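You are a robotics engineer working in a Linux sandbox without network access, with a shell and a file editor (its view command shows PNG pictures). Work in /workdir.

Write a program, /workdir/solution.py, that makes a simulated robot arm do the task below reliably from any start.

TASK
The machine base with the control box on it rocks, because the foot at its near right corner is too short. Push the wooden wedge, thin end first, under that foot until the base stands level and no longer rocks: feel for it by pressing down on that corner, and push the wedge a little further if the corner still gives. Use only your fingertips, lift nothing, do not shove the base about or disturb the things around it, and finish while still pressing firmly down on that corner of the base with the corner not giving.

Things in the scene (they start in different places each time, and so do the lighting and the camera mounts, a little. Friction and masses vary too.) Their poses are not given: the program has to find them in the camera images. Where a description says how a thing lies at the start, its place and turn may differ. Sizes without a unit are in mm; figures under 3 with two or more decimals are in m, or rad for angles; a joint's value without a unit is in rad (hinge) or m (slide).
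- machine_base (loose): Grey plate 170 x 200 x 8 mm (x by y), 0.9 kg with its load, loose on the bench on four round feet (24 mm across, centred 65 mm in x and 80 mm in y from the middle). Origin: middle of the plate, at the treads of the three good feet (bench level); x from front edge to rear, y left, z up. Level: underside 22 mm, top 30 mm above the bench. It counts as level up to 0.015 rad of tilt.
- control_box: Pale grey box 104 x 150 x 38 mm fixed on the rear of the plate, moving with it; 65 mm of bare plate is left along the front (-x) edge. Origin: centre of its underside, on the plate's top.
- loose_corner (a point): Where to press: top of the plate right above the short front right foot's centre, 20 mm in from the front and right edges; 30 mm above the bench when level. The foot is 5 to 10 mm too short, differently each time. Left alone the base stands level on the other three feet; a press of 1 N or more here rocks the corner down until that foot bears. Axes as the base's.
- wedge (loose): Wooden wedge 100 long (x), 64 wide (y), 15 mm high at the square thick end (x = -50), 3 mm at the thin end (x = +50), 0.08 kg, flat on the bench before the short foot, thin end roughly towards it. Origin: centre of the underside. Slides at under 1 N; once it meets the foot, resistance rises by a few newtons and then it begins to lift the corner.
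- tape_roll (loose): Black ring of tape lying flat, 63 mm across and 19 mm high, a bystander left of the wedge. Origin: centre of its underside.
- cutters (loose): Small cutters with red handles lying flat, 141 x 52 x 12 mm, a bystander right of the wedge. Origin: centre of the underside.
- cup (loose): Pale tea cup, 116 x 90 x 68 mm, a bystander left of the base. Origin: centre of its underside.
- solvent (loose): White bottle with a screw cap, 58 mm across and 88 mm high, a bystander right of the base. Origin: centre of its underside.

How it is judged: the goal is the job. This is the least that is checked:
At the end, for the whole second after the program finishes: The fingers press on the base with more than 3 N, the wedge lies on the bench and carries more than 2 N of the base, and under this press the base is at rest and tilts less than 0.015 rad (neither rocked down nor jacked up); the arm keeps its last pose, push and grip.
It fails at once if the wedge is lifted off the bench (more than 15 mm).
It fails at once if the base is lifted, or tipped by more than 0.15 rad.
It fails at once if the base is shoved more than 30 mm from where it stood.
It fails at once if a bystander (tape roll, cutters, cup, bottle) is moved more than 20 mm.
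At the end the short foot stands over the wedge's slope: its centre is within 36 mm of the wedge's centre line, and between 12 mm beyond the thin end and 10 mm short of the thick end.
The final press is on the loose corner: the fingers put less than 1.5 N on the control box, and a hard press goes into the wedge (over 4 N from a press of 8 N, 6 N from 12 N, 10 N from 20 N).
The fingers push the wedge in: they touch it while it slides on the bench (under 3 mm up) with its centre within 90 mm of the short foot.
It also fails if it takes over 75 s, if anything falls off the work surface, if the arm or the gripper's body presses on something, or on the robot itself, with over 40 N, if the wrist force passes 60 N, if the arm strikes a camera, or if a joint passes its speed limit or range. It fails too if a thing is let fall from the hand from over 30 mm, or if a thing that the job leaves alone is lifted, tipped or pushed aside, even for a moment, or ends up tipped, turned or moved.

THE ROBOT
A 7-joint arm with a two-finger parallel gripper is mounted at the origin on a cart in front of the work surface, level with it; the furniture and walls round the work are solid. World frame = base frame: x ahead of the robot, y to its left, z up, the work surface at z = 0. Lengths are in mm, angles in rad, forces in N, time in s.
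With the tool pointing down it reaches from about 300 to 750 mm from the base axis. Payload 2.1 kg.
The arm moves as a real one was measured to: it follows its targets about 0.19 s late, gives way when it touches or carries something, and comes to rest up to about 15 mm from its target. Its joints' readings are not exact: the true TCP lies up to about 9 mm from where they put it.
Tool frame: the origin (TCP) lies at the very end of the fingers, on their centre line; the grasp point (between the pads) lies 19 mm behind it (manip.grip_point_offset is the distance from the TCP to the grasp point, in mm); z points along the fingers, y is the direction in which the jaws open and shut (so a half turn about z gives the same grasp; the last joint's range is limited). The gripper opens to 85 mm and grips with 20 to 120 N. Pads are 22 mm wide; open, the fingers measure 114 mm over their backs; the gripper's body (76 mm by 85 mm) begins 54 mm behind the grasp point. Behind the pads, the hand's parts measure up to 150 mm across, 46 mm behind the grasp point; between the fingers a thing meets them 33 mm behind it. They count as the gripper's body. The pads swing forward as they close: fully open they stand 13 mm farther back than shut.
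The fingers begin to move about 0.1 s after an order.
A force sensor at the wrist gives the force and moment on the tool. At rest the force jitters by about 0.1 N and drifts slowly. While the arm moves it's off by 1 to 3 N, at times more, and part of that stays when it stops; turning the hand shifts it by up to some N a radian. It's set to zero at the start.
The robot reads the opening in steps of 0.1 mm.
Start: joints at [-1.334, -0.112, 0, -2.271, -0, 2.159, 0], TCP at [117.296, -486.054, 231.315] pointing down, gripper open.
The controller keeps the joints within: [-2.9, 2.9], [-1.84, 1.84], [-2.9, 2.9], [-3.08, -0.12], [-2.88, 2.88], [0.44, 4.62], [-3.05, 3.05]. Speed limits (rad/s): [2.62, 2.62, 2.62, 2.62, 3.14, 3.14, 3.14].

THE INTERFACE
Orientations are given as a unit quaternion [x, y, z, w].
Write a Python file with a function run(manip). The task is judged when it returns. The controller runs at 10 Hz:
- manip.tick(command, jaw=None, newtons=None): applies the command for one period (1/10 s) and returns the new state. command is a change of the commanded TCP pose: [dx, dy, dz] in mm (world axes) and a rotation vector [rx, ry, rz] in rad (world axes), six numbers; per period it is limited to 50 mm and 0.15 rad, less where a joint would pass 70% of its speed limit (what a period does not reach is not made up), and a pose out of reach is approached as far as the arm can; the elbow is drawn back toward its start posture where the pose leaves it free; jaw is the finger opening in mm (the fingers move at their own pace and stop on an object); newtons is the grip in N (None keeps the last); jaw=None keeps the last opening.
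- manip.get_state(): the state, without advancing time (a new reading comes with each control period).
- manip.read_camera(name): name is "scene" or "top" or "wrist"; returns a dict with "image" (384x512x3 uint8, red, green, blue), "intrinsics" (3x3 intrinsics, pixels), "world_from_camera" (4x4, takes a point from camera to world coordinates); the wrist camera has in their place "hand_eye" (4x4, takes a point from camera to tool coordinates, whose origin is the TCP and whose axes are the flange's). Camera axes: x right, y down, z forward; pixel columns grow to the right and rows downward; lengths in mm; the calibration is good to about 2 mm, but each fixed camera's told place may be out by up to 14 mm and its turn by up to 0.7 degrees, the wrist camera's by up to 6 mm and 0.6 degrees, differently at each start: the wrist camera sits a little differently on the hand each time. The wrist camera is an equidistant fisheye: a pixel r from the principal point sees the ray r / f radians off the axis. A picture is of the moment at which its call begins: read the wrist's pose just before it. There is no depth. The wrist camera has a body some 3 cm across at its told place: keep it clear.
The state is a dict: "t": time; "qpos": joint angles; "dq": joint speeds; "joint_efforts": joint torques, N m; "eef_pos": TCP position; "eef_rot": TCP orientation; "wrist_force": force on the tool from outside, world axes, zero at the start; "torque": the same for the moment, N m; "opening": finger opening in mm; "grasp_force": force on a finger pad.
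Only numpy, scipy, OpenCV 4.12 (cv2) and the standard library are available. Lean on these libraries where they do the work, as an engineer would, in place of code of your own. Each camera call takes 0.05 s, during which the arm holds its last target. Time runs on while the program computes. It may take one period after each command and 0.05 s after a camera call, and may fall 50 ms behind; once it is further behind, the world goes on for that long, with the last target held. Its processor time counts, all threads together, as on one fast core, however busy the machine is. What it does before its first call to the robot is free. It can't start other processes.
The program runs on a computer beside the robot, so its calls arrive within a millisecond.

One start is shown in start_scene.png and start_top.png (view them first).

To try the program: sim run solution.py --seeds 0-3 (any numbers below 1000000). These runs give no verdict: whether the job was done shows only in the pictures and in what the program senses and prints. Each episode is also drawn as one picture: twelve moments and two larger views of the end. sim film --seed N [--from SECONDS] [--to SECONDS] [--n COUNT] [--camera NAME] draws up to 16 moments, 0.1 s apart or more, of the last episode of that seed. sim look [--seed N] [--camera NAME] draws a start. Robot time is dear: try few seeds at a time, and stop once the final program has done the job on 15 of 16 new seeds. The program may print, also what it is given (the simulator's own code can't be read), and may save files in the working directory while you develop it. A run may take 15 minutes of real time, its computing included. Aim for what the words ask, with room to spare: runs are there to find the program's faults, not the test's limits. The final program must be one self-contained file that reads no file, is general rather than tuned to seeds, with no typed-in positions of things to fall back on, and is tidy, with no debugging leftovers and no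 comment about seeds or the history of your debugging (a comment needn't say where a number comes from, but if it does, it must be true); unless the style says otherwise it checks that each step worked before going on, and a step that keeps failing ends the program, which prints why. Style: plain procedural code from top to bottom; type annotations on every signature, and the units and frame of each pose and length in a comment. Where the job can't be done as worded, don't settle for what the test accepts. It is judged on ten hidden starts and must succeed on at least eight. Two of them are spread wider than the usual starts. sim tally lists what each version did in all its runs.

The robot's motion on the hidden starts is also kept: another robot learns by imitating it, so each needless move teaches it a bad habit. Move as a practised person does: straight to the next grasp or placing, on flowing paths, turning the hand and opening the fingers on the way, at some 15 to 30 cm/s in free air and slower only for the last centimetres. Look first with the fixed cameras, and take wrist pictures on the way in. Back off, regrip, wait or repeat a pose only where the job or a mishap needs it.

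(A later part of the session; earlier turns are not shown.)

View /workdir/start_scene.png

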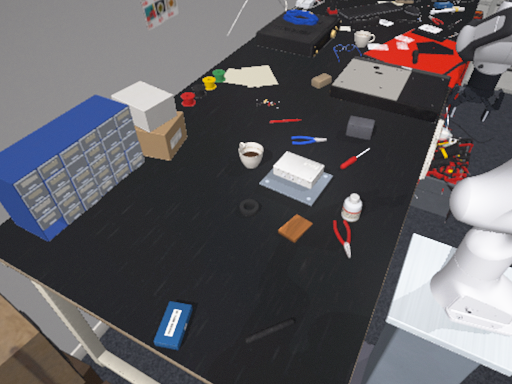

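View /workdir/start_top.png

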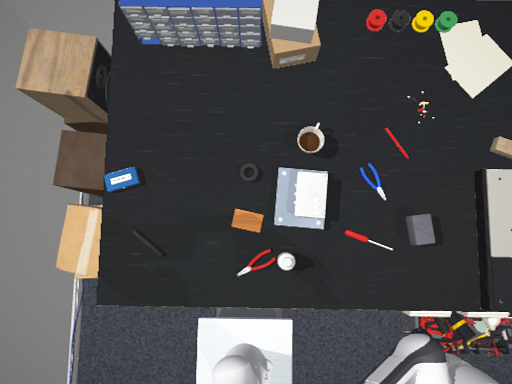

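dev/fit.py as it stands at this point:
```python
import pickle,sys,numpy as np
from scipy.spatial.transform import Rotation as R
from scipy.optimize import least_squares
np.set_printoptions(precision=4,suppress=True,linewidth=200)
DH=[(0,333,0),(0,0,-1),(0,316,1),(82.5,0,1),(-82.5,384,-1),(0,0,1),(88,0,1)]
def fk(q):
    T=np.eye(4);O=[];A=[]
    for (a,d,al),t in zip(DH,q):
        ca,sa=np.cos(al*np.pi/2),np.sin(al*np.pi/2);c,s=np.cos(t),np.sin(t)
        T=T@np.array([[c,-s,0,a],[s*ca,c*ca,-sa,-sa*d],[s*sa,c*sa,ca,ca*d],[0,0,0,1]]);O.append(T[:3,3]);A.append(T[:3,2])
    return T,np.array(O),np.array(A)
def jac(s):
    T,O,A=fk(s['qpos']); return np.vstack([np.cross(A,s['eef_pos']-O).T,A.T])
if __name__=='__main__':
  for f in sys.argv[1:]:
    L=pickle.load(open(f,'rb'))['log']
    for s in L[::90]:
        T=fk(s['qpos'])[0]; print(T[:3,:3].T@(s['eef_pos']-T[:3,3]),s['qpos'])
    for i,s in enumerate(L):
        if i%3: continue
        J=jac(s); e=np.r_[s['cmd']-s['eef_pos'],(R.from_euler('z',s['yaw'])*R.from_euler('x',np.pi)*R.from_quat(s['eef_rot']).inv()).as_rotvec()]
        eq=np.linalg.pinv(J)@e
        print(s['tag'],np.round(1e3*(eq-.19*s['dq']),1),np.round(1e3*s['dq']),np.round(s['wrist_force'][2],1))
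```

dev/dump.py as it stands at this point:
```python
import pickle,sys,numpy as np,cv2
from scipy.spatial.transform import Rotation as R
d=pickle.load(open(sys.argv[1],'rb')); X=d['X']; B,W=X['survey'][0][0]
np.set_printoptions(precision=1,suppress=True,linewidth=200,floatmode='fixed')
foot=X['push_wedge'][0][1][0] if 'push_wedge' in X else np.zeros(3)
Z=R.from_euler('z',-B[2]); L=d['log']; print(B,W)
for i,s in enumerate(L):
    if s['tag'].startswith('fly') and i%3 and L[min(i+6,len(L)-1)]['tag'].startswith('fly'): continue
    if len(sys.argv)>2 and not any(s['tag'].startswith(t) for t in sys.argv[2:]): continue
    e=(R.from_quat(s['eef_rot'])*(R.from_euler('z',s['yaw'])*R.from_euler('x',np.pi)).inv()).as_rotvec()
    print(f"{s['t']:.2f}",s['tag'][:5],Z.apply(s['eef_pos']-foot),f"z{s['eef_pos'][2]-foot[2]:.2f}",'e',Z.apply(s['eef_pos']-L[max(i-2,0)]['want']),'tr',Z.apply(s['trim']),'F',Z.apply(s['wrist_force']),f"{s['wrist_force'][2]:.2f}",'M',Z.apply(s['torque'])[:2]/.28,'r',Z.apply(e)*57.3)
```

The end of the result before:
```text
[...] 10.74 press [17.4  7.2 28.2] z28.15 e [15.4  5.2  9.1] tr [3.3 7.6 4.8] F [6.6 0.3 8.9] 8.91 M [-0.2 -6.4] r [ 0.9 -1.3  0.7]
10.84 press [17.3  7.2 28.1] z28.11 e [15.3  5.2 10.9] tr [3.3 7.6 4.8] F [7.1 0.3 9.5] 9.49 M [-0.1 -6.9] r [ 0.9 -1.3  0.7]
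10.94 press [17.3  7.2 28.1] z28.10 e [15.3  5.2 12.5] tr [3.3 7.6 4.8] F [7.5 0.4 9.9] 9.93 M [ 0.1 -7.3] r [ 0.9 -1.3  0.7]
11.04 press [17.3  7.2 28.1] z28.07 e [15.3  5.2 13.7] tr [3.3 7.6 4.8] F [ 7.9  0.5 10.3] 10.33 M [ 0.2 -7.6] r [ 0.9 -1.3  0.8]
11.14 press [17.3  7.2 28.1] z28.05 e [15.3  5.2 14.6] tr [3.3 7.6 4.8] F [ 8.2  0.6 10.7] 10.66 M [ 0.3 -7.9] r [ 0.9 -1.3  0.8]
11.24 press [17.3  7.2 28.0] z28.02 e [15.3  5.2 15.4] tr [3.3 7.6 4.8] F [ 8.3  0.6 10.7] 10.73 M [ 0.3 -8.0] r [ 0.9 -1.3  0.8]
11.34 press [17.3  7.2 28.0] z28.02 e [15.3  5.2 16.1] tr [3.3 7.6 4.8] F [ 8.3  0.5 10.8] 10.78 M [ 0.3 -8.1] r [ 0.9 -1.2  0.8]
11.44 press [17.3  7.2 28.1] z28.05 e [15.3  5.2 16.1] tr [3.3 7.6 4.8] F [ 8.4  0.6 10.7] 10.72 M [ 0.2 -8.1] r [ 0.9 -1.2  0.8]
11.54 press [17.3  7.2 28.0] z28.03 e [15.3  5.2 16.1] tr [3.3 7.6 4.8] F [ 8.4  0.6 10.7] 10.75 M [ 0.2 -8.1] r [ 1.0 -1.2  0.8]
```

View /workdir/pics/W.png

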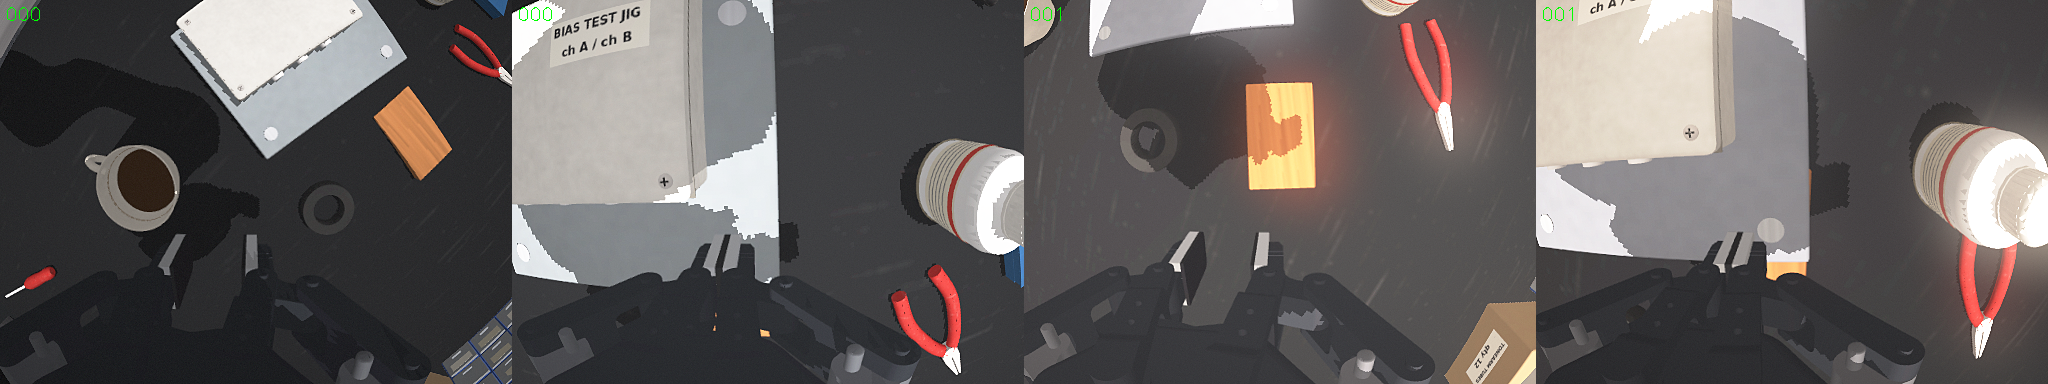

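```bash
cd /workdir; cat > dev/fit3.py <<'E'
from fit import *
MASS=[(2,.65,[0,-29,3]),(2,3.23,[27,39,-66]),(3,3.59,[-53,104,27]),(4,1.23,[-12,41,-38]),(5,1.67,[60,-14,-10]),(6,.74,[10,-4,62]),(6,1.3,[0,0,170])]
def frames(q):
    T=np.eye(4);F=[]
    for (a,d,al),t in zip(DH,q):
        ca,sa=np.cos(al*np.pi/2),np.sin(al*np.pi/2);c,s=np.cos(t),np.sin(t)
        T=T@np.array([[c,-s,0,a],[s*ca,c*ca,-sa,-sa*d],[s*sa,c*sa,ca,ca*d],[0,0,0,1]]);F.append(T)
    return np.array(F)
def Jp(F,k,p):
    P=F[k,:3,:3]@p+F[k,:3,3]; J=np.cross(F[:,:3,2],P-F[:,:3,3]).T/1000; J[:,k+1:]=0; return J
def model(q):
    F=frames(q); M=np.diag([.03,.03,.03,.02,.02,.01,.005])
    for k,m,p in MASS[1:]: J=Jp(F,k,p); M=M+m*J.T@J
    A=F[:,:3,2].T
    return np.vstack([Jp(F,6,[0,0,280.4]),A]),np.vstack([Jp(F,6,[0,0,107]),A]),M
Kq=np.diag([40,30,50,25,35,25,10.]); Dq=np.diag([4,6,5,5,3,2,1.])
if __name__=='__main__':
  rows=[]
  for f in sys.argv[1:]:
    L=pickle.load(open(f,'rb'))['log']
    E=[]
    for i in range(2,len(L)-1):
        s=L[i]
        if L[i+1]['t']-L[i-2]['t']>.31 or np.linalg.norm(s['wrist_force'])>2.5: continue
        J,Jf,M=model(s['qpos']); ee=[]
        for c in (s,L[i-1]):
            rc=c['rcmd'] if 'rcmd' in c else R.from_euler('z',c['yaw'])*R.from_euler('x',np.pi)
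            ee.append(np.linalg.pinv(J)@np.r_[(c['cmd']-s['eef_pos'])/1000,(rc*R.from_quat(s['eef_rot']).inv()).as_rotvec()])
        m=(np.abs(s['dq'])>.01)&(np.abs(L[i-1]['dq'])>.005)&(s['dq']*L[i-1]['dq']>0)
        if m.sum()<2: continue
        rows.append((J,Jf,M,*ee,np.linalg.svd(J)[2][-1],s['dq'],m,(L[i+1]['dq']-L[i-1]['dq'])/.2,s['joint_efforts']))
  for which in (0,1):
   for kx in (400,750):
    def res(p):
        out=[]
        for *Js,M,e0,e1,n,dq,m,acc,eff in rows:
            J=Js[which]
            K=J.T@np.diag([kx]*3+[15]*3)@J+Kq; D=J.T@np.diag([37]*3+[2]*3)@J+Dq
            r=(K@(e0*(1-p[0])+p[0]*e1)-p[1]*D@dq-p[2]*M@acc-p[17]*acc-(p[3:10]+p[18]*abs(eff))*np.sign(dq)-p[10:17]-p[19]*dq)[m]; k=(K@n)[m]
            out.append(r-k*(k@r)/(k@k+100))
        return np.r_[np.concatenate(out),p[10:17]*.5]
    o=least_squares(res,np.r_[0,1,1,np.ones(7)*.7,np.zeros(7),0,0,0],loss='soft_l1',f_scale=.2,x_scale='jac')
    print(which,kx,len(rows),o.x[:3],o.x[3:10],o.x[10:17],o.x[17:],np.median(abs(o.fun)),o.fun.std())
E
python3 dev/fit3.py data/exp_0.pkl data/run_00*; python3 dev/dump.py data/run_001* touch push hop press
```

```text
0 400 306 [0.8298 0.9289 1.098 ] [0.5613 0.1595 0.2025 0.6419 0.9837 0.4805 0.3206] [ 0.5331 -0.7842 -0.1969  0.5292  0.2107  0.2514 -0.0297] [-0.1418  0.0188  0.3779] 0.19610974060446615 0.4250663962673531
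0 750 306 [0.8942 1.5163 1.9298] [ 0.7656 -0.7713  0.0018  0.6053  1.0875  0.1286  0.3216] [ 0.9477 -1.1576 -0.1221  1.0222  0.4682  0.3676  0.2882] [-0.4805  0.0438 -1.2628] 0.3721972394765618 0.8003252799685301
1 400 306 [0.8024 0.9362 0.8915] [0.8343 0.837  0.0843 0.6346 0.8599 0.56   0.3295] [ 0.0654 -0.8256 -0.216   0.3363  0.052   0.1112 -0.0336] [-0.0468  0.0115  0.4225] 0.08282673589145235 0.2841246356853926
1 750 306 [0.9011 1.5305 1.5355] [ 1.2271  0.6668 -0.4434  0.5958  0.7351  0.386   0.2875] [-0.0888 -1.2173 -0.2613  0.6964  0.149   0.1868  0.2723] [-0.2958  0.0253 -1.0105] 0.20537269849107148 0.5212942534816168
[490.2 155.2   2.0] [645.3  25.6   2.0]
3.95 touch [-202.1    8.3   10.3] z10.31 e [-6.9  7.2 -3.1] tr [ 1.5 -5.2  2.9] F [-0.1  0.8 -1.6] -1.61 M [-0.1  0.1] r [ 0.5  0.4 -0.3]
4.05 touch [-198.7    4.3    6.4] z6.40 e [-3.5  3.1 -2.5] tr [ 2.0 -6.4  3.7] F [ 0.7 -0.6 -0.2] -0.25 M [-0.2 -0.0] r [0.6 0.6 0.1]
4.15 touch [-195.8    0.7    4.9] z4.90 e [-0.6 -0.4 -1.5] tr [ 2.7 -7.1  4.3] F [ 0.1 -0.5  0.1] 0.12 M [-0.2 -0.2] r [0.6 0.7 0.2]
4.25 touch [-194.5   -1.4    4.3] z4.28 e [ 0.7 -2.6  0.4] tr [ 2.9 -7.0  4.7] F [-0.0 -0.2 -0.1] -0.12 M [-0.2 -0.2] r [0.6 0.8 0.2]
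4.35 touch [-194.3   -2.2    3.4] z3.38 e [ 0.9 -3.3  1.9] tr [ 2.7 -6.4  4.6] F [ 0.2 -0.3  0.3] 0.31 M [-0.2 -0.1] r [0.6 0.9 0.0]
4.45 touch [-194.8   -1.9    1.7] z1.66 e [ 0.4 -3.1  2.7] tr [ 2.5 -5.5  4.1] F [ 0.1 -0.0  0.3] 0.26 M [-0.2 -0.0] r [ 0.6  0.9 -0.2]
4.55 touch [-195.3   -1.8    0.1] z0.12 e [-0.1 -2.9  3.7] tr [ 2.4 -4.8  3.4] F [0.7 0.4 2.1] 2.12 M [ 0.5 -0.6] r [ 0.6  0.9 -0.5]
4.65 touch [-195.4   -2.0    0.0] z0.00 e [-0.1 -3.2  6.1] tr [ 2.4 -4.0  2.5] F [2.5 3.2 8.2] 8.23 M [ 2.9 -2.8] r [ 0.6  0.9 -0.7]
4.75 push_ [-195.3   -2.0    0.1] z0.06 e [-0.1 -3.2  8.6] tr [ 2.4 -4.0  2.5] F [1.4 3.6 7.4] 7.41 M [ 3.5 -1.2] r [ 0.6  0.9 -0.9]
4.85 push_ [-193.5   -3.1    0.6] z0.59 e [ 1.7 -4.2 11.7] tr [ 2.4 -3.2  1.5] F [-0.6 -0.3  0.1] 0.12 M [-0.1  0.1] r [ 0.3  0.5 -1.4]
4.95 push_ [-188.6   -5.8    2.4] z2.37 e [ 4.6 -6.9 -3.6] tr [ 2.0 -2.2  0.5] F [-0.7  0.6 -0.2] -0.25 M [-0.1  0.1] r [ 0.1  0.1 -1.6]
5.05 push_ [-182.0   -8.3    4.3] z4.33 e [ 7.2 -9.5 -1.7] tr [ 1.5 -0.8  1.4] F [0.1 0.2 0.2] 0.17 M [-0.1  0.1] r [-0.0 -0.1 -1.3]
5.15 push_ [-175.1   -9.3    5.3] z5.32 e [  8.1 -10.4  -0.7] tr [1.1 0.5 1.8] F [-0.2 -0.4  0.5] 0.51 M [-0.1 -0.0] r [ 0.0  0.0 -1.0]
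5.25 push_ [-168.6   -8.8    5.5] z5.53 e [ 6.6 -9.8 -0.5] tr [0.7 1.9 2.0] F [ 0.2 -0.5 -0.7] -0.67 M [-0.2  0.4] r [ 0.2  0.3 -0.7]
5.35 push_ [-161.9   -7.7    5.6] z5.60 e [ 5.3 -8.7 -0.4] tr [0.2 3.2 2.1] F [-0.8  0.1  0.2] 0.17 M [-0.3  0.2] r [ 0.3  0.5 -0.4]
5.45 push_ [-154.8   -6.2    5.6] z5.59 e [ 4.4 -7.2 -0.4] tr [-0.2  4.5  2.2] F [-0.4 -0.5 -0.2] -0.19 M [-0.2  0.2] r [ 0.3  0.6 -0.1]
5.55 push_ [-147.4   -4.7    5.6] z5.58 e [ 3.8 -5.6 -0.4] tr [-0.7  5.9  2.3] F [-0.7 -0.8  0.3] 0.30 M [-0.1  0.3] r [0.3 0.6 0.3]
5.65 push_ [-139.9   -3.1    5.6] z5.59 e [ 3.3 -3.9 -0.4] tr [-1.2  7.1  2.4] F [-0.3 -0.7 -0.7] -0.65 M [-0.2  0.2] r [0.3 0.5 0.7]
5.75 push_ [-132.5   -1.4    5.5] z5.54 e [ 2.8 -2.2 -0.5] tr [-1.9  8.0  2.5] F [ 0.7 -0.7 -0.4] -0.36 M [-0.2  0.2] r [0.3 0.5 1.0]
5.85 push_ [-125.7    0.2    5.6] z5.58 e [ 2.0 -0.6 -0.4] tr [-2.6  8.5  2.6] F [ 0.1 -0.2 -0.3] -0.30 M [-0.1  0.2] r [0.4 0.4 1.2]
5.95 push_ [-120.3    1.6    5.8] z5.79 e [ 1.5  0.9 -0.2] tr [-3.1  8.7  2.7] F [ 0.5  0.1 -0.5] -0.48 M [-0.2  0.1] r [0.4 0.4 1.2]
6.05 push_ [-116.7    2.9    6.1] z6.06 e [1.1 2.2 0.1] tr [-3.5  8.5  2.8] F [-0.3 -0.3  0.1] 0.15 M [-0.2  0.1] r [0.4 0.4 1.2]
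6.15 push_ [-114.4    3.7    6.5] z6.47 e [0.8 3.1 0.5] tr [-3.7  7.9  2.8] F [ 0.0 -0.3 -0.3] -0.33 M [-0.2  0.1] r [0.4 0.5 1.2]
6.25 push_ [-112.7    4.2    6.7] z6.72 e [-0.0  3.6  0.7] tr [-3.9  7.1  2.7] F [ 0.1 -0.2  0.1] 0.08 M [-0.1  0.2] r [0.5 0.5 1.2]
6.35 push_ [-110.9    4.3    6.8] z6.77 e [-0.7  3.6  0.8] tr [-3.9  6.3  2.5] F [-0.1  0.3 -0.3] -0.32 M [-0.1  0.2] r [0.5 0.5 1.2]
6.45 push_ [-108.8    3.9    6.8] z6.79 e [-1.0  3.2  0.8] tr [-3.7  5.3  2.3] F [-0.3 -0.2 -0.2] -0.16 M [-0.1  0.2] r [0.5 0.5 1.2]
6.55 push_ [-106.2    3.1    6.8] z6.76 e [-1.0  2.5  0.8] tr [-3.5  4.5  2.1] F [ 0.0 -0.3  0.3] 0.32 M [-0.0  0.2] r [0.5 0.5 1.2]
6.65 push_ [-103.5    2.2    6.7] z6.73 e [-0.8  1.6  0.7] tr [-3.2  3.9  1.9] F [-0.6 -0.1  0.3] 0.34 M [-0.0  0.3] r [0.5 0.5 1.2]
6.75 push_ [-100.7    1.3    6.8] z6.76 e [-0.5  0.7  0.8] tr [-3.0  3.5  1.7] F [-0.5 -0.3  0.6] 0.56 M [-0.0  0.3] r [0.5 0.5 1.2]
6.85 push_ [-98.1   0.6   6.8] z6.76 e [-0.4 -0.0  0.8] tr [-2.9  3.4  1.5] F [-0.1 -0.3  0.2] 0.20 M [-0.0  0.4] r [0.4 0.5 1.2]
6.95 push_ [-95.5   0.1   6.7] z6.71 e [-0.3 -0.5  0.7] tr [-2.8  3.4  1.3] F [-0.1  0.1  0.7] 0.68 M [-0.0  0.4] r [0.4 0.5 1.2]
7.05 push_ [-93.0  -0.2   6.6] z6.60 e [-0.2 -0.7  0.6] tr [-2.7  3.5  1.2] F [-0.7 -0.5  0.3] 0.34 M [-0.0  0.3] r [0.4 0.5 1.2]
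7.15 push_ [-90.5  -0.3   6.4] z6.44 e [-0.3 -0.8  0.4] tr [-2.7  3.7  1.0] F [ 0.0 -0.3  0.7] 0.71 M [-0.1  0.4] r [0.4 0.5 1.2]
7.25 push_ [-88.0  -0.3   6.3] z6.28 e [-0.3 -0.8  0.3] tr [-2.6  3.9  0.9] F [-0.5 -0.0  0.5] 0.47 M [-0.1  0.4] r [0.4 0.5 1.2]
7.35 push_ [-85.5  -0.2   6.2] z6.15 e [-0.3 -0.7  0.2] tr [-2.5  4.1  0.8] F [-0.5  0.3  0.8] 0.76 M [-0.2  0.4] r [0.4 0.6 1.2]
7.45 push_ [-83.0  -0.0   6.0] z6.00 e [-0.3 -0.5  0.0] tr [-2.5  4.2  0.8] F [-0.4 -0.3  0.9] 0.92 M [-0.1  0.4] r [0.4 0.5 1.2]
7.55 push_ [-80.4   0.1   5.9] z5.94 e [-0.2 -0.3 -0.1] tr [-2.4  4.4  0.8] F [-0.5  0.1  0.6] 0.62 M [-0.1  0.4] r [0.4 0.6 1.2]
7.65 push_ [-77.8   0.3   5.9] z5.90 e [-0.1 -0.2 -0.1] tr [-2.4  4.5  0.8] F [-0.9 -0.1  0.6] 0.58 M [-0.2  0.6] r [0.4 0.6 1.2]
7.75 push_ [-76.2   0.4   5.9] z5.91 e [-1.0 -0.0 -0.1] tr [-2.3  4.5  0.8] F [-2.4 -0.3  0.4] 0.43 M [-0.3  2.2] r [0.4 0.6 1.2]
7.85 hop_t [-76.1   0.6   6.0] z5.98 e [-3.4  0.1 -0.0] tr [-2.1  4.5  0.8] F [-1.4 -0.7 -0.7] -0.70 M [-0.6  1.7] r [0.3 0.8 1.2]
7.95 hop_t [-77.6   0.7   6.5] z6.49 e [-7.4  0.3  0.5] tr [-1.3  4.5  0.9] F [ 0.3 -0.6 -0.2] -0.21 M [-0.0 -0.3] r [0.2 0.8 0.9]
8.05 hop_t [-81.8  -1.4  11.1] z11.12 e [-4.3 -1.7  2.5] tr [-1.3  4.5  0.9] F [ 0.6 -0.4 -0.9] -0.85 M [-0.4  0.1] r [-0.3  0.8  0.5]
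8.15 hop_t [-83.0  -0.1  18.3] z18.27 e [-3.2 -0.3  2.4] tr [-1.3  4.5  0.9] F [-1.4 -0.3  0.0] 0.02 M [-0.0  0.2] r [-0.1  0.5  0.1]
8.25 hop_t [-79.1   1.9  26.1] z26.13 e [-0.2  1.7 -1.8] tr [-1.3  4.5  0.9] F [-0.5  0.7 -0.4] -0.45 M [0.0 0.2] r [ 0.2  0.1 -0.2]
8.35 hop_t [-69.6   1.5  36.1] z36.05 e [ 0.5  1.0 -5.7] tr [-1.3  4.5  0.9] F [-0.4  0.5 -0.2] -0.20 M [0.0 0.2] r [ 0.3 -0.0 -0.1]
8.45 hop_t [-55.2  -1.8  46.7] z46.67 e [ 0.8 -2.5 -5.3] tr [-1.3  4.5  0.9] F [-0.7 -1.0  0.1] 0.10 M [-0.2  0.1] r [-0.0  0.2  0.2]
8.55 hop_t [-37.5  -4.3  54.9] z54.94 e [ 2.4 -5.3 -3.1] tr [-1.3  4.5  0.9] F [ 0.8 -0.3  0.6] 0.63 M [-0.2 -0.0] r [-0.3  0.3  0.5]
8.65 hop_t [-19.3  -3.8  58.4] z58.44 e [ 4.3 -5.2 -1.3] tr [-1.7  5.7  1.6] F [ 0.9 -0.3  1.5] 1.46 M [-0.3 -0.2] r [-0.1  0.3  0.8]
8.75 hop_t [-3.6  2.3 52.6] z52.57 e [ 6.9  0.5 -4.0] tr [-2.3  6.8  1.9] F [ 0.6 -1.2  0.8] 0.85 M [-0.3 -0.2] r [ 0.8 -0.0  0.9]
8.85 hop_t [ 6.7 10.8 40.1] z40.13 e [ 9.0  8.9 -9.6] tr [-3.6  6.4  2.9] F [ 0.3  0.1 -0.0] -0.04 M [-0.1 -0.3] r [ 1.7 -0.3  0.9]
8.95 hop_t [10.3 16.6 29.6] z29.57 e [  9.2  14.7 -13.0] tr [-5.0  6.0  3.9] F [ 0.5 -1.7 15.4] 15.44 M [-4.7  0.6] r [ 2.1 -0.5  0.9]
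9.05 press [10.1 16.4 29.7] z29.71 e [ 8.2 14.4 -7.7] tr [-5.8  5.3  4.9] F [2.6 0.6 6.2] 6.16 M [ 0.9 -2.5] r [ 1.9 -0.5  0.9]
9.15 press [10.1 16.4 29.7] z29.72 e [ 8.1 14.4 -5.3] tr [-6.4  4.5  5.9] F [2.9 0.7 6.2] 6.23 M [ 0.9 -2.9] r [ 1.9 -0.5  0.9]
9.25 press [10.1 16.4 29.7] z29.71 e [ 8.1 14.4 -4.7] tr [-7.1  3.7  6.9] F [3.1 0.6 6.2] 6.20 M [ 0.8 -3.0] r [ 1.9 -0.5  0.9]
9.35 press [10.0 16.3 29.7] z29.74 e [ 8.0 14.3 -4.1] tr [-7.7  2.9  7.9] F [3.4 0.9 5.9] 5.93 M [ 1.0 -3.5] r [ 1.9 -0.4  0.9]
9.45 press [10.0 16.3 29.8] z29.76 e [ 8.0 14.3 -3.4] tr [-8.3  2.1  8.9] F [3.9 1.2 5.6] 5.60 M [ 1.3 -3.9] r [ 1.9 -0.4  0.9]
9.55 press [10.0 16.3 29.8] z29.82 e [ 8.0 14.3 -2.8] tr [-8.9  1.3  9.8] F [4.3 1.4 5.1] 5.13 M [ 1.5 -4.3] r [ 1.9 -0.4  0.9]
9.65 press [ 9.9 16.2 29.9] z29.86 e [ 7.9 14.2 -2.1] tr [-9.5  0.5 10.5] F [4.6 1.7 4.8] 4.75 M [ 1.9 -4.7] r [ 1.9 -0.4  0.9]
9.75 press [ 9.9 16.2 29.9] z29.90 e [ 7.9 14.2 -1.5] tr [-10.1  -0.4  11.0] F [4.7 1.7 4.5] 4.54 M [ 1.9 -4.5] r [ 1.9 -0.4  0.9]
9.85 press [ 8.1 16.0 30.3] z30.30 e [ 6.1 14.0 -0.5] tr [-10.7  -1.2  11.4] F [ 0.7 -0.2  0.4] 0.40 M [-0.3 -0.2] r [ 1.8 -0.4  0.8]
9.95 press [ 2.9 16.0 30.5] z30.50 e [ 0.9 14.0  0.3] tr [-11.0  -2.1  11.5] F [-0.1 -0.0 -0.3] -0.28 M [-0.2  0.1] r [ 1.8 -0.1  0.4]
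10.05 press [-1.2 15.5 30.3] z30.26 e [-3.2 13.5  0.7] tr [-10.6  -3.5  11.5] F [-0.4 -0.7  0.6] 0.56 M [-0.2  0.1] r [1.8 0.0 0.1]
10.15 press [-2.2 14.7 30.0] z30.02 e [-4.2 12.7  1.0] tr [-10.1  -4.8  11.3] F [0.5 3.1 3.5] 3.47 M [ 3.5 -0.4] r [1.7 0.1 0.0]
10.25 press [-2.2 14.4 30.1] z30.14 e [-4.2 12.4  1.7] tr [-9.7 -6.2 11.0] F [0.0 1.2 1.5] 1.53 M [ 1.1 -0.1] r [1.7 0.1 0.0]
10.35 press [-2.1 12.5 30.1] z30.08 e [-4.1 10.5  2.3] tr [-9.2 -7.5 10.6] F [-0.2  1.8  2.6] 2.57 M [2.0 0.1] r [1.6 0.1 0.1]
10.45 press [-2.3 11.7 29.9] z29.93 e [-4.3  9.7  2.7] tr [-8.8 -8.9 10.0] F [0.8 4.9 5.2] 5.15 M [ 5.0 -0.8] r [1.6 0.2 0.1]
10.55 press [-2.2 11.6 29.9] z29.90 e [-4.2  9.6  3.3] tr [-8.0 -9.4  9.4] F [0.5 5.0 5.2] 5.22 M [ 5.1 -0.5] r [1.6 0.2 0.1]
10.65 press [-2.2 11.6 29.9] z29.89 e [-4.2  9.6  3.9] tr [-7.1 -9.9  8.5] F [0.3 5.2 5.5] 5.54 M [ 5.4 -0.3] r [1.6 0.2 0.2]
10.75 press [-2.2 11.6 29.8] z29.81 e [-4.2  9.6  4.4] tr [ -6.2 -10.3   7.6] F [0.2 5.7 6.3] 6.26 M [ 6.0 -0.2] r [1.6 0.3 0.2]
10.85 press [-2.2 11.6 29.8] z29.78 e [-4.2  9.6  5.0] tr [ -5.3 -10.8   6.6] F [0.1 6.3 7.3] 7.28 M [ 6.6 -0.1] r [1.6 0.3 0.2]
10.95 press [-2.1 11.5 29.8] z29.76 e [-4.1  9.5  5.6] tr [ -4.4 -11.2   5.6] F [-0.1  6.7  8.2] 8.17 M [7.1 0.1] r [1.6 0.4 0.2]
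11.05 press [-2.1 11.5 29.7] z29.69 e [-4.1  9.5  6.1] tr [ -3.5 -11.7   4.6] F [-0.2  7.4  9.0] 9.03 M [7.7 0.2] r [1.6 0.4 0.3]
11.15 press [-2.1 11.4 29.6] z29.64 e [-4.1  9.4  6.6] tr [ -3.5 -11.7   4.6] F [-0.3  7.9  9.6] 9.56 M [8.3 0.3] r [1.7 0.4 0.3]
11.25 press [-2.1 11.3 29.6] z29.62 e [-4.1  9.3  7.2] tr [ -3.5 -11.7   4.6] F [ 0.1  8.8 10.9] 10.90 M [ 9.1 -0.2] r [1.7 0.5 0.3]
11.35 press [-2.1 11.0 29.6] z29.58 e [-4.1  9.0  9.7] tr [ -3.5 -11.7   4.6] F [ 0.6  8.7 11.3] 11.33 M [ 9.3 -0.7] r [1.7 0.5 0.3]
11.45 press [-2.1 10.4 29.5] z29.51 e [-4.1  8.4 12.1] tr [ -3.5 -11.7   4.6] F [ 0.7  9.2 11.9] 11.89 M [ 9.6 -1.0] r [1.6 0.5 0.3]
11.55 press [-2.1  9.6 29.5] z29.52 e [-4.1  7.6 14.2] tr [ -3.5 -11.7   4.6] F [ 1.0  9.5 12.8] 12.84 M [ 9.8 -1.2] r [1.6 0.6 0.4]
11.65 press [-2.2  8.9 29.5] z29.48 e [-4.2  6.9 16.1] tr [ -3.5 -11.7   4.6] F [ 1.2  9.8 13.1] 13.13 M [10.1 -1.5] r [1.6 0.6 0.4]
11.75 press [-2.2  8.2 29.5] z29.47 e [-4.2  6.2 17.9] tr [ -3.5 -11.7   4.6] F [ 1.6 10.5 13.9] 13.94 M [11.0 -1.8] r [1.5 0.6 0.4]
11.85 press [-2.3  7.7 29.5] z29.46 e [-4.3  5.7 19.2] tr [ -3.5 -11.7   4.6] F [ 1.7 10.4 14.1] 14.09 M [10.5 -1.9] r [1.5 0.6 0.4]
11.95 press [-2.3  7.2 29.4] z29.44 e [-4.3  5.2 20.4] tr [ -3.5 -11.7   4.6] F [ 1.7 10.2 14.2] 14.20 M [10.6 -2.1] r [1.5 0.6 0.4]
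12.05 press [-2.4  6.8 29.4] z29.44 e [-4.4  4.8 21.3] tr [ -3.5 -11.7   4.6] F [ 1.8 10.3 14.3] 14.33 M [10.6 -2.1] r [1.4 0.7 0.5]
12.15 press [-2.4  6.4 29.4] z29.43 e [-4.4  4.4 22.2] tr [ -3.5 -11.7   4.6] F [ 2.0 10.4 14.6] 14.63 M [10.7 -2.2] r [1.4 0.7 0.5]
12.25 press [-2.5  6.1 29.4] z29.37 e [-4.5  4.1 22.9] tr [ -3.5 -11.7   4.6] F [ 2.2 10.5 15.2] 15.15 M [10.9 -2.4] r [1.4 0.7 0.5]
12.35 press [-2.5  5.9 29.4] z29.41 e [-4.5  3.9 23.7] tr [ -3.5 -11.7   4.6] F [ 2.1 10.7 15.5] 15.52 M [11.0 -2.5] r [1.4 0.7 0.5]
12.45 press [-2.5  5.9 29.4] z29.38 e [-4.5  3.9 24.3] tr [ -3.5 -11.7   4.6] F [ 2.2 10.7 15.6] 15.55 M [10.9 -2.5] r [1.4 0.7 0.5]
12.55 press [-2.5  5.9 29.4] z29.40 e [-4.5  3.9 24.3] tr [ -3.5 -11.7   4.6] F [ 2.2 10.7 15.5] 15.50 M [10.9 -2.4] r [1.4 0.7 0.5]
12.65 press [-2.5  5.9 29.4] z29.37 e [-4.5  3.9 24.3] tr [ -3.5 -11.7   4.6] F [ 2.3 10.7 15.6] 15.64 M [11.0 -2.5] r [1.4 0.7 0.5]
```

```bash
cd /workdir; cat > dev/armsim.py <<'E'
from fit3 import *
Q0=np.array([-1.334,-.112,0,-2.271,0,2.159,0])
P0=np.r_[.83,.95,.5,.75,.86,.58,.33, 0,-.8,0,.3,0,.1,0, .03,.93,.4,.9,.1,.01]
def pose(q):
    F=frames(q)[6]; return F[:3,3]+280.4*F[:3,2],F[:3,:3]
class Sim:
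    def __init__(s,p=P0,q=Q0):
        s.p=p; s.q=q.copy(); s.dq=np.zeros(7); s.qc=Q0.copy(); s.t=0; s.hist=[(-1,s.qc)]
        s.pc,s.rc=pose(Q0); s.floor=lambda x:-1e3; s.F=np.zeros(3); s.off=None
        s.rc=(R.from_euler('xz',[np.pi,-1.334])).as_matrix()
    def goto(s,pc,rc):
        s.pc,s.rc=pc,rc; q=s.qc.copy()
        for it in range(3):
            J=model(q)[0]; x,r=pose(q); Ji=np.linalg.pinv(J)
            q=q+Ji@np.r_[(pc-x)/1e3,R.from_matrix(rc@r.T).as_rotvec()]
            if it==0: q=q+s.p[18]*(np.eye(7)-Ji@J)@(Q0-q)
        s.qc=q; s.hist=s.hist[-3:]+[(s.t,q)]
    def advance(s,T):
        p=s.p; dt=.005
        for k in range(int(round(T/dt))):
            if k%10==0:
                J,Jf,M=model(s.q); M=M*p[17]+np.eye(7)*p[19]; x0=pose(s.q)[0]; q0=s.q.copy()
                K=Jf.T@np.diag([400]*3+[15]*3)@Jf+Kq; D=p[15]*(Jf.T@np.diag([37]*3+[2]*3)@Jf+Dq)+p[16]*np.eye(7)
            tt=s.t-p[14]; qc=s.hist[0][1]
            for t,q in s.hist[1:]: qc=qc+(q-qc)*np.clip((tt-t)/.1+.5,0,1) if s.ramp else qc+(q-qc)*np.clip((tt-t)/dt,0,1)
            x=x0+1e3*J[:3]@(s.q-q0); pen=s.floor(x)-x[2]; s.F=np.array([0,0,max(pen,0)*20.])
            tau=K@(qc-s.q)-p[7:14]+J[:3].T@s.F
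            v=s.dq
            for it in range(3):
                v=np.linalg.solve(M+dt*(D+np.diag(p[:7]/np.maximum(abs(v),.002))),M@s.dq+dt*tau)
            s.dq=v; s.q=s.q+dt*v; s.t+=dt
    ramp=False
    def get_state(s):
        x,r=pose(s.q); return dict(t=s.t,qpos=s.q.copy(),dq=s.dq.copy(),eef_pos=x,eef_rot=R.from_matrix(r).as_quat(),wrist_force=s.F,torque=np.zeros(3))
    def tick(s,c,jaw=None):
        s.goto(s.pc+c[:3],R.from_rotvec(c[3:]).as_matrix()@s.rc); s.advance(.1); return s.get_state()
def replay(L,p):
    S=Sim(p,L[0]['qpos']); S.t=L[0]['t']-.1; out=[]
    for s in L:
        if np.linalg.norm(s['wrist_force'])>3: break
        S.advance(max(s['t']-.1-S.t,0)); rc=s['rcmd'] if 'rcmd' in s else R.from_euler('z',s['yaw'])*R.from_euler('x',np.pi)
        S.goto(s['cmd'],rc.as_matrix()); S.advance(.1); x,r=pose(S.q)
        out.append(np.r_[x-s['eef_pos'],100*R.from_matrix(r@R.from_quat(s['eef_rot']).as_matrix().T).as_rotvec(),20*(S.q-s['qpos'])[[0,2]]])
    return np.array(out)
def replay_from(L,p,i0):
    S=Sim(p,L[i0]['qpos']); S.t=L[i0]['t']; S.dq=L[i0]['dq'].copy(); S.qc=S.q.copy(); out=[]
    def rc(s): return (s['rcmd'] if 'rcmd' in s else R.from_euler('z',s['yaw'])*R.from_euler('x',np.pi)).as_matrix()
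    S.goto(L[i0]['cmd'],rc(L[i0])); S.hist=[(-1,S.qc)]
    for s in L[i0+1:]:
        if np.linalg.norm(s['wrist_force'])>3: break
        S.advance(max(s['t']-.1-S.t,0)); S.goto(s['cmd'],rc(s)); S.advance(.1); x,r=pose(S.q)
        out.append(np.r_[x-s['eef_pos'],100*R.from_matrix(r@R.from_quat(s['eef_rot']).as_matrix().T).as_rotvec(),20*(S.q-s['qpos'])[[0,2]]])
    return np.array(out)
Ls=[]
def allres(p):
    o=[]
    for L in Ls:
        o.append(replay(L,p))
        i=[i for i,s in enumerate(L) if s['tag'].startswith('push')][2]
        o.append(replay_from(L,p,i))
    return np.vstack(o)
def rr(p): return np.r_[allres(p).ravel(),(p-P0)*3]
if __name__=='__main__':
    from multiprocessing import Pool
    Ls+=[pickle.load(open(f,'rb'))['log'] for f in sys.argv[1:]]
    print(np.sqrt((allres(P0)**2).mean(0)))
    with Pool(4) as P:
        def jc(p):
            h=np.r_[[.02]*14,.005,.02,.05,.03,.01,.003]; r=P.map(rr,[p]+[p+h*e for e in np.eye(len(p))]); return ((np.array(r[1:])-r[0])/h[:,None]).T
        o=least_squares(rr,P0,jac=jc,loss='soft_l1',x_scale='jac',max_nfev=12)
    print(o.x[:7],o.x[7:14],o.x[14:]); print(np.sqrt((allres(o.x)**2).mean(0))); np.save('data/p.npy',o.x)
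E
export OMP_NUM_THREADS=1; time python3 dev/armsim.py data/exp_0.pkl data/run_00*
```

```text
[9.0614 8.3666 5.3654 0.8956 0.5025 1.8362 5.1743 5.1251]
/workdir/dev/armsim.py:26: RuntimeWarning: overflow encountered in scalar multiply
  x=x0+1e3*J[:3]@(s.q-q0); pen=s.floor(x)-x[2]; s.F=np.array([0,0,max(pen,0)*20.])
/workdir/dev/armsim.py:27: RuntimeWarning: invalid value encountered in matmul
  tau=K@(qc-s.q)-p[7:14]+J[:3].T@s.F
numpy/linalg/_linalg.py:2431: RuntimeWarning: invalid value encountered in det
  r = _umath_linalg.det(a, signature=signature)
Traceback (most recent call last):
  File "/workdir/dev/armsim.py", line 70, in <module>
    o=least_squares(rr,P0,jac=jc,loss='soft_l1',x_scale='jac',max_nfev=12)
  File "/workdir/dev/armsim.py", line 62, in rr
    def rr(p): return np.r_[allres(p).ravel(),(p-P0)*3]
                            ~~~~~~^^^
  File "/workdir/dev/armsim.py", line 58, in allres
    o.append(replay(L,p))
             ~~~~~~^^^^^
  File "/workdir/dev/armsim.py", line 43, in replay
    out.append(np.r_[x-s['eef_pos'],100*R.from_matrix(r@R.from_quat(s['eef_rot']).as_matrix().T).as_rotvec(),20*(S.q-s['qpos'])[[0,2]]])
                                        ~~~~~~~~~~~~~^^^^^^^^^^^^^^^^^^^^^^^^^^^^^^^^^^^^^^^^^^^
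  File "scipy/spatial/transform/_rotation.pyx", line 1159, in scipy.spatial.transform._rotation.Rotation.from_matrix
numpy.linalg.LinAlgError: SVD did not converge

real	2m1.733s
user	6m13.833s
sys	0m0.272s
```

```bash
cd /workdir; export OMP_NUM_THREADS=1; sed -i 's|q=q+s.p\[18\]\*(np.eye(7)-Ji@J)@(Q0-q)|q=q-s.p[18]*(np.eye(7)-Ji@J)[:,2]*q[2]|; s|.9,.1,.01\]|.9,.4,.01]|; s|jac=jc,loss|jac=jc,bounds=(np.r_[[0]*7,[-2]*7,0,.3,0,.3,0,0],np.r_[[3]*14,.095,2,2,2,1.5,.2]),loss|' dev/armsim.py
cat > dev/chk.py <<'E'
from armsim import *
np.set_printoptions(precision=2)
for f in sys.argv[1:]:
    L=pickle.load(open(f,'rb'))['log']; r=replay(L,P0)
    for i in range(0,len(r),5): print(r[i],L[i]['qpos'])
E
python3 dev/chk.py data/run_001*; time python3 dev/armsim.py data/exp_0.pkl data/run_00*
```

```text
[ 1.18  0.74 -0.45  0.09  0.05 -0.02  0.    0.05] [-1.33 -0.11  0.   -2.27  0.    2.16 -0.  ]
[18.01 13.6  -0.36 -0.1  -0.17  0.11  1.02 -0.14] [-1.29 -0.14  0.06 -2.32  0.01  2.16  0.1 ]
[18.37 16.62 -1.29 -0.26 -0.09  0.13  2.77 -1.64] [-1.15 -0.22  0.2  -2.41  0.05  2.19  0.35]
[22.82 16.69  0.6   0.51 -1.12  0.74  4.88 -3.75] [-0.99 -0.2   0.33 -2.41  0.07  2.22  0.61]
[23.8  19.5  -2.88  1.3  -0.78  1.52  6.69 -5.71] [-0.82 -0.06  0.42 -2.27  0.02  2.23  0.86]
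[23.18 19.66 -8.18  1.87 -0.3   1.19  7.17 -6.74] [-0.61  0.19  0.43 -2.04 -0.11  2.23  1.09]
[  8.56   2.74 -22.04   0.96   0.31  -0.05   5.19  -5.86] [-0.37  0.53  0.35 -1.74 -0.21  2.24  1.22]
[  6.08  -1.56 -10.8   -0.3   -0.22   0.36   3.99  -4.69] [-0.33  0.73  0.25 -1.63 -0.23  2.32  1.16]
[ 2.8   1.4  -0.61  1.12 -0.36 -0.03  2.94 -3.51] [-0.26  0.79  0.19 -1.57 -0.21  2.34  1.16]
[9.069  8.5977 5.4684 0.5289 0.4762 1.7914 2.8638 2.7737]
[1.6571 1.1698 0.456  0.8272 0.8598 0.62   0.3719] [-0.8799 -0.8987  0.1721  0.4323  0.1903  0.1469 -0.0617] [0.095  1.2412 0.2564 1.1195 0.0774 0.0757]
[0.9436 0.7957 0.7442 0.2667 0.186  0.2225 0.3804 0.437 ]

real	3m38.882s
user	11m19.086s
sys	0m0.257s
```

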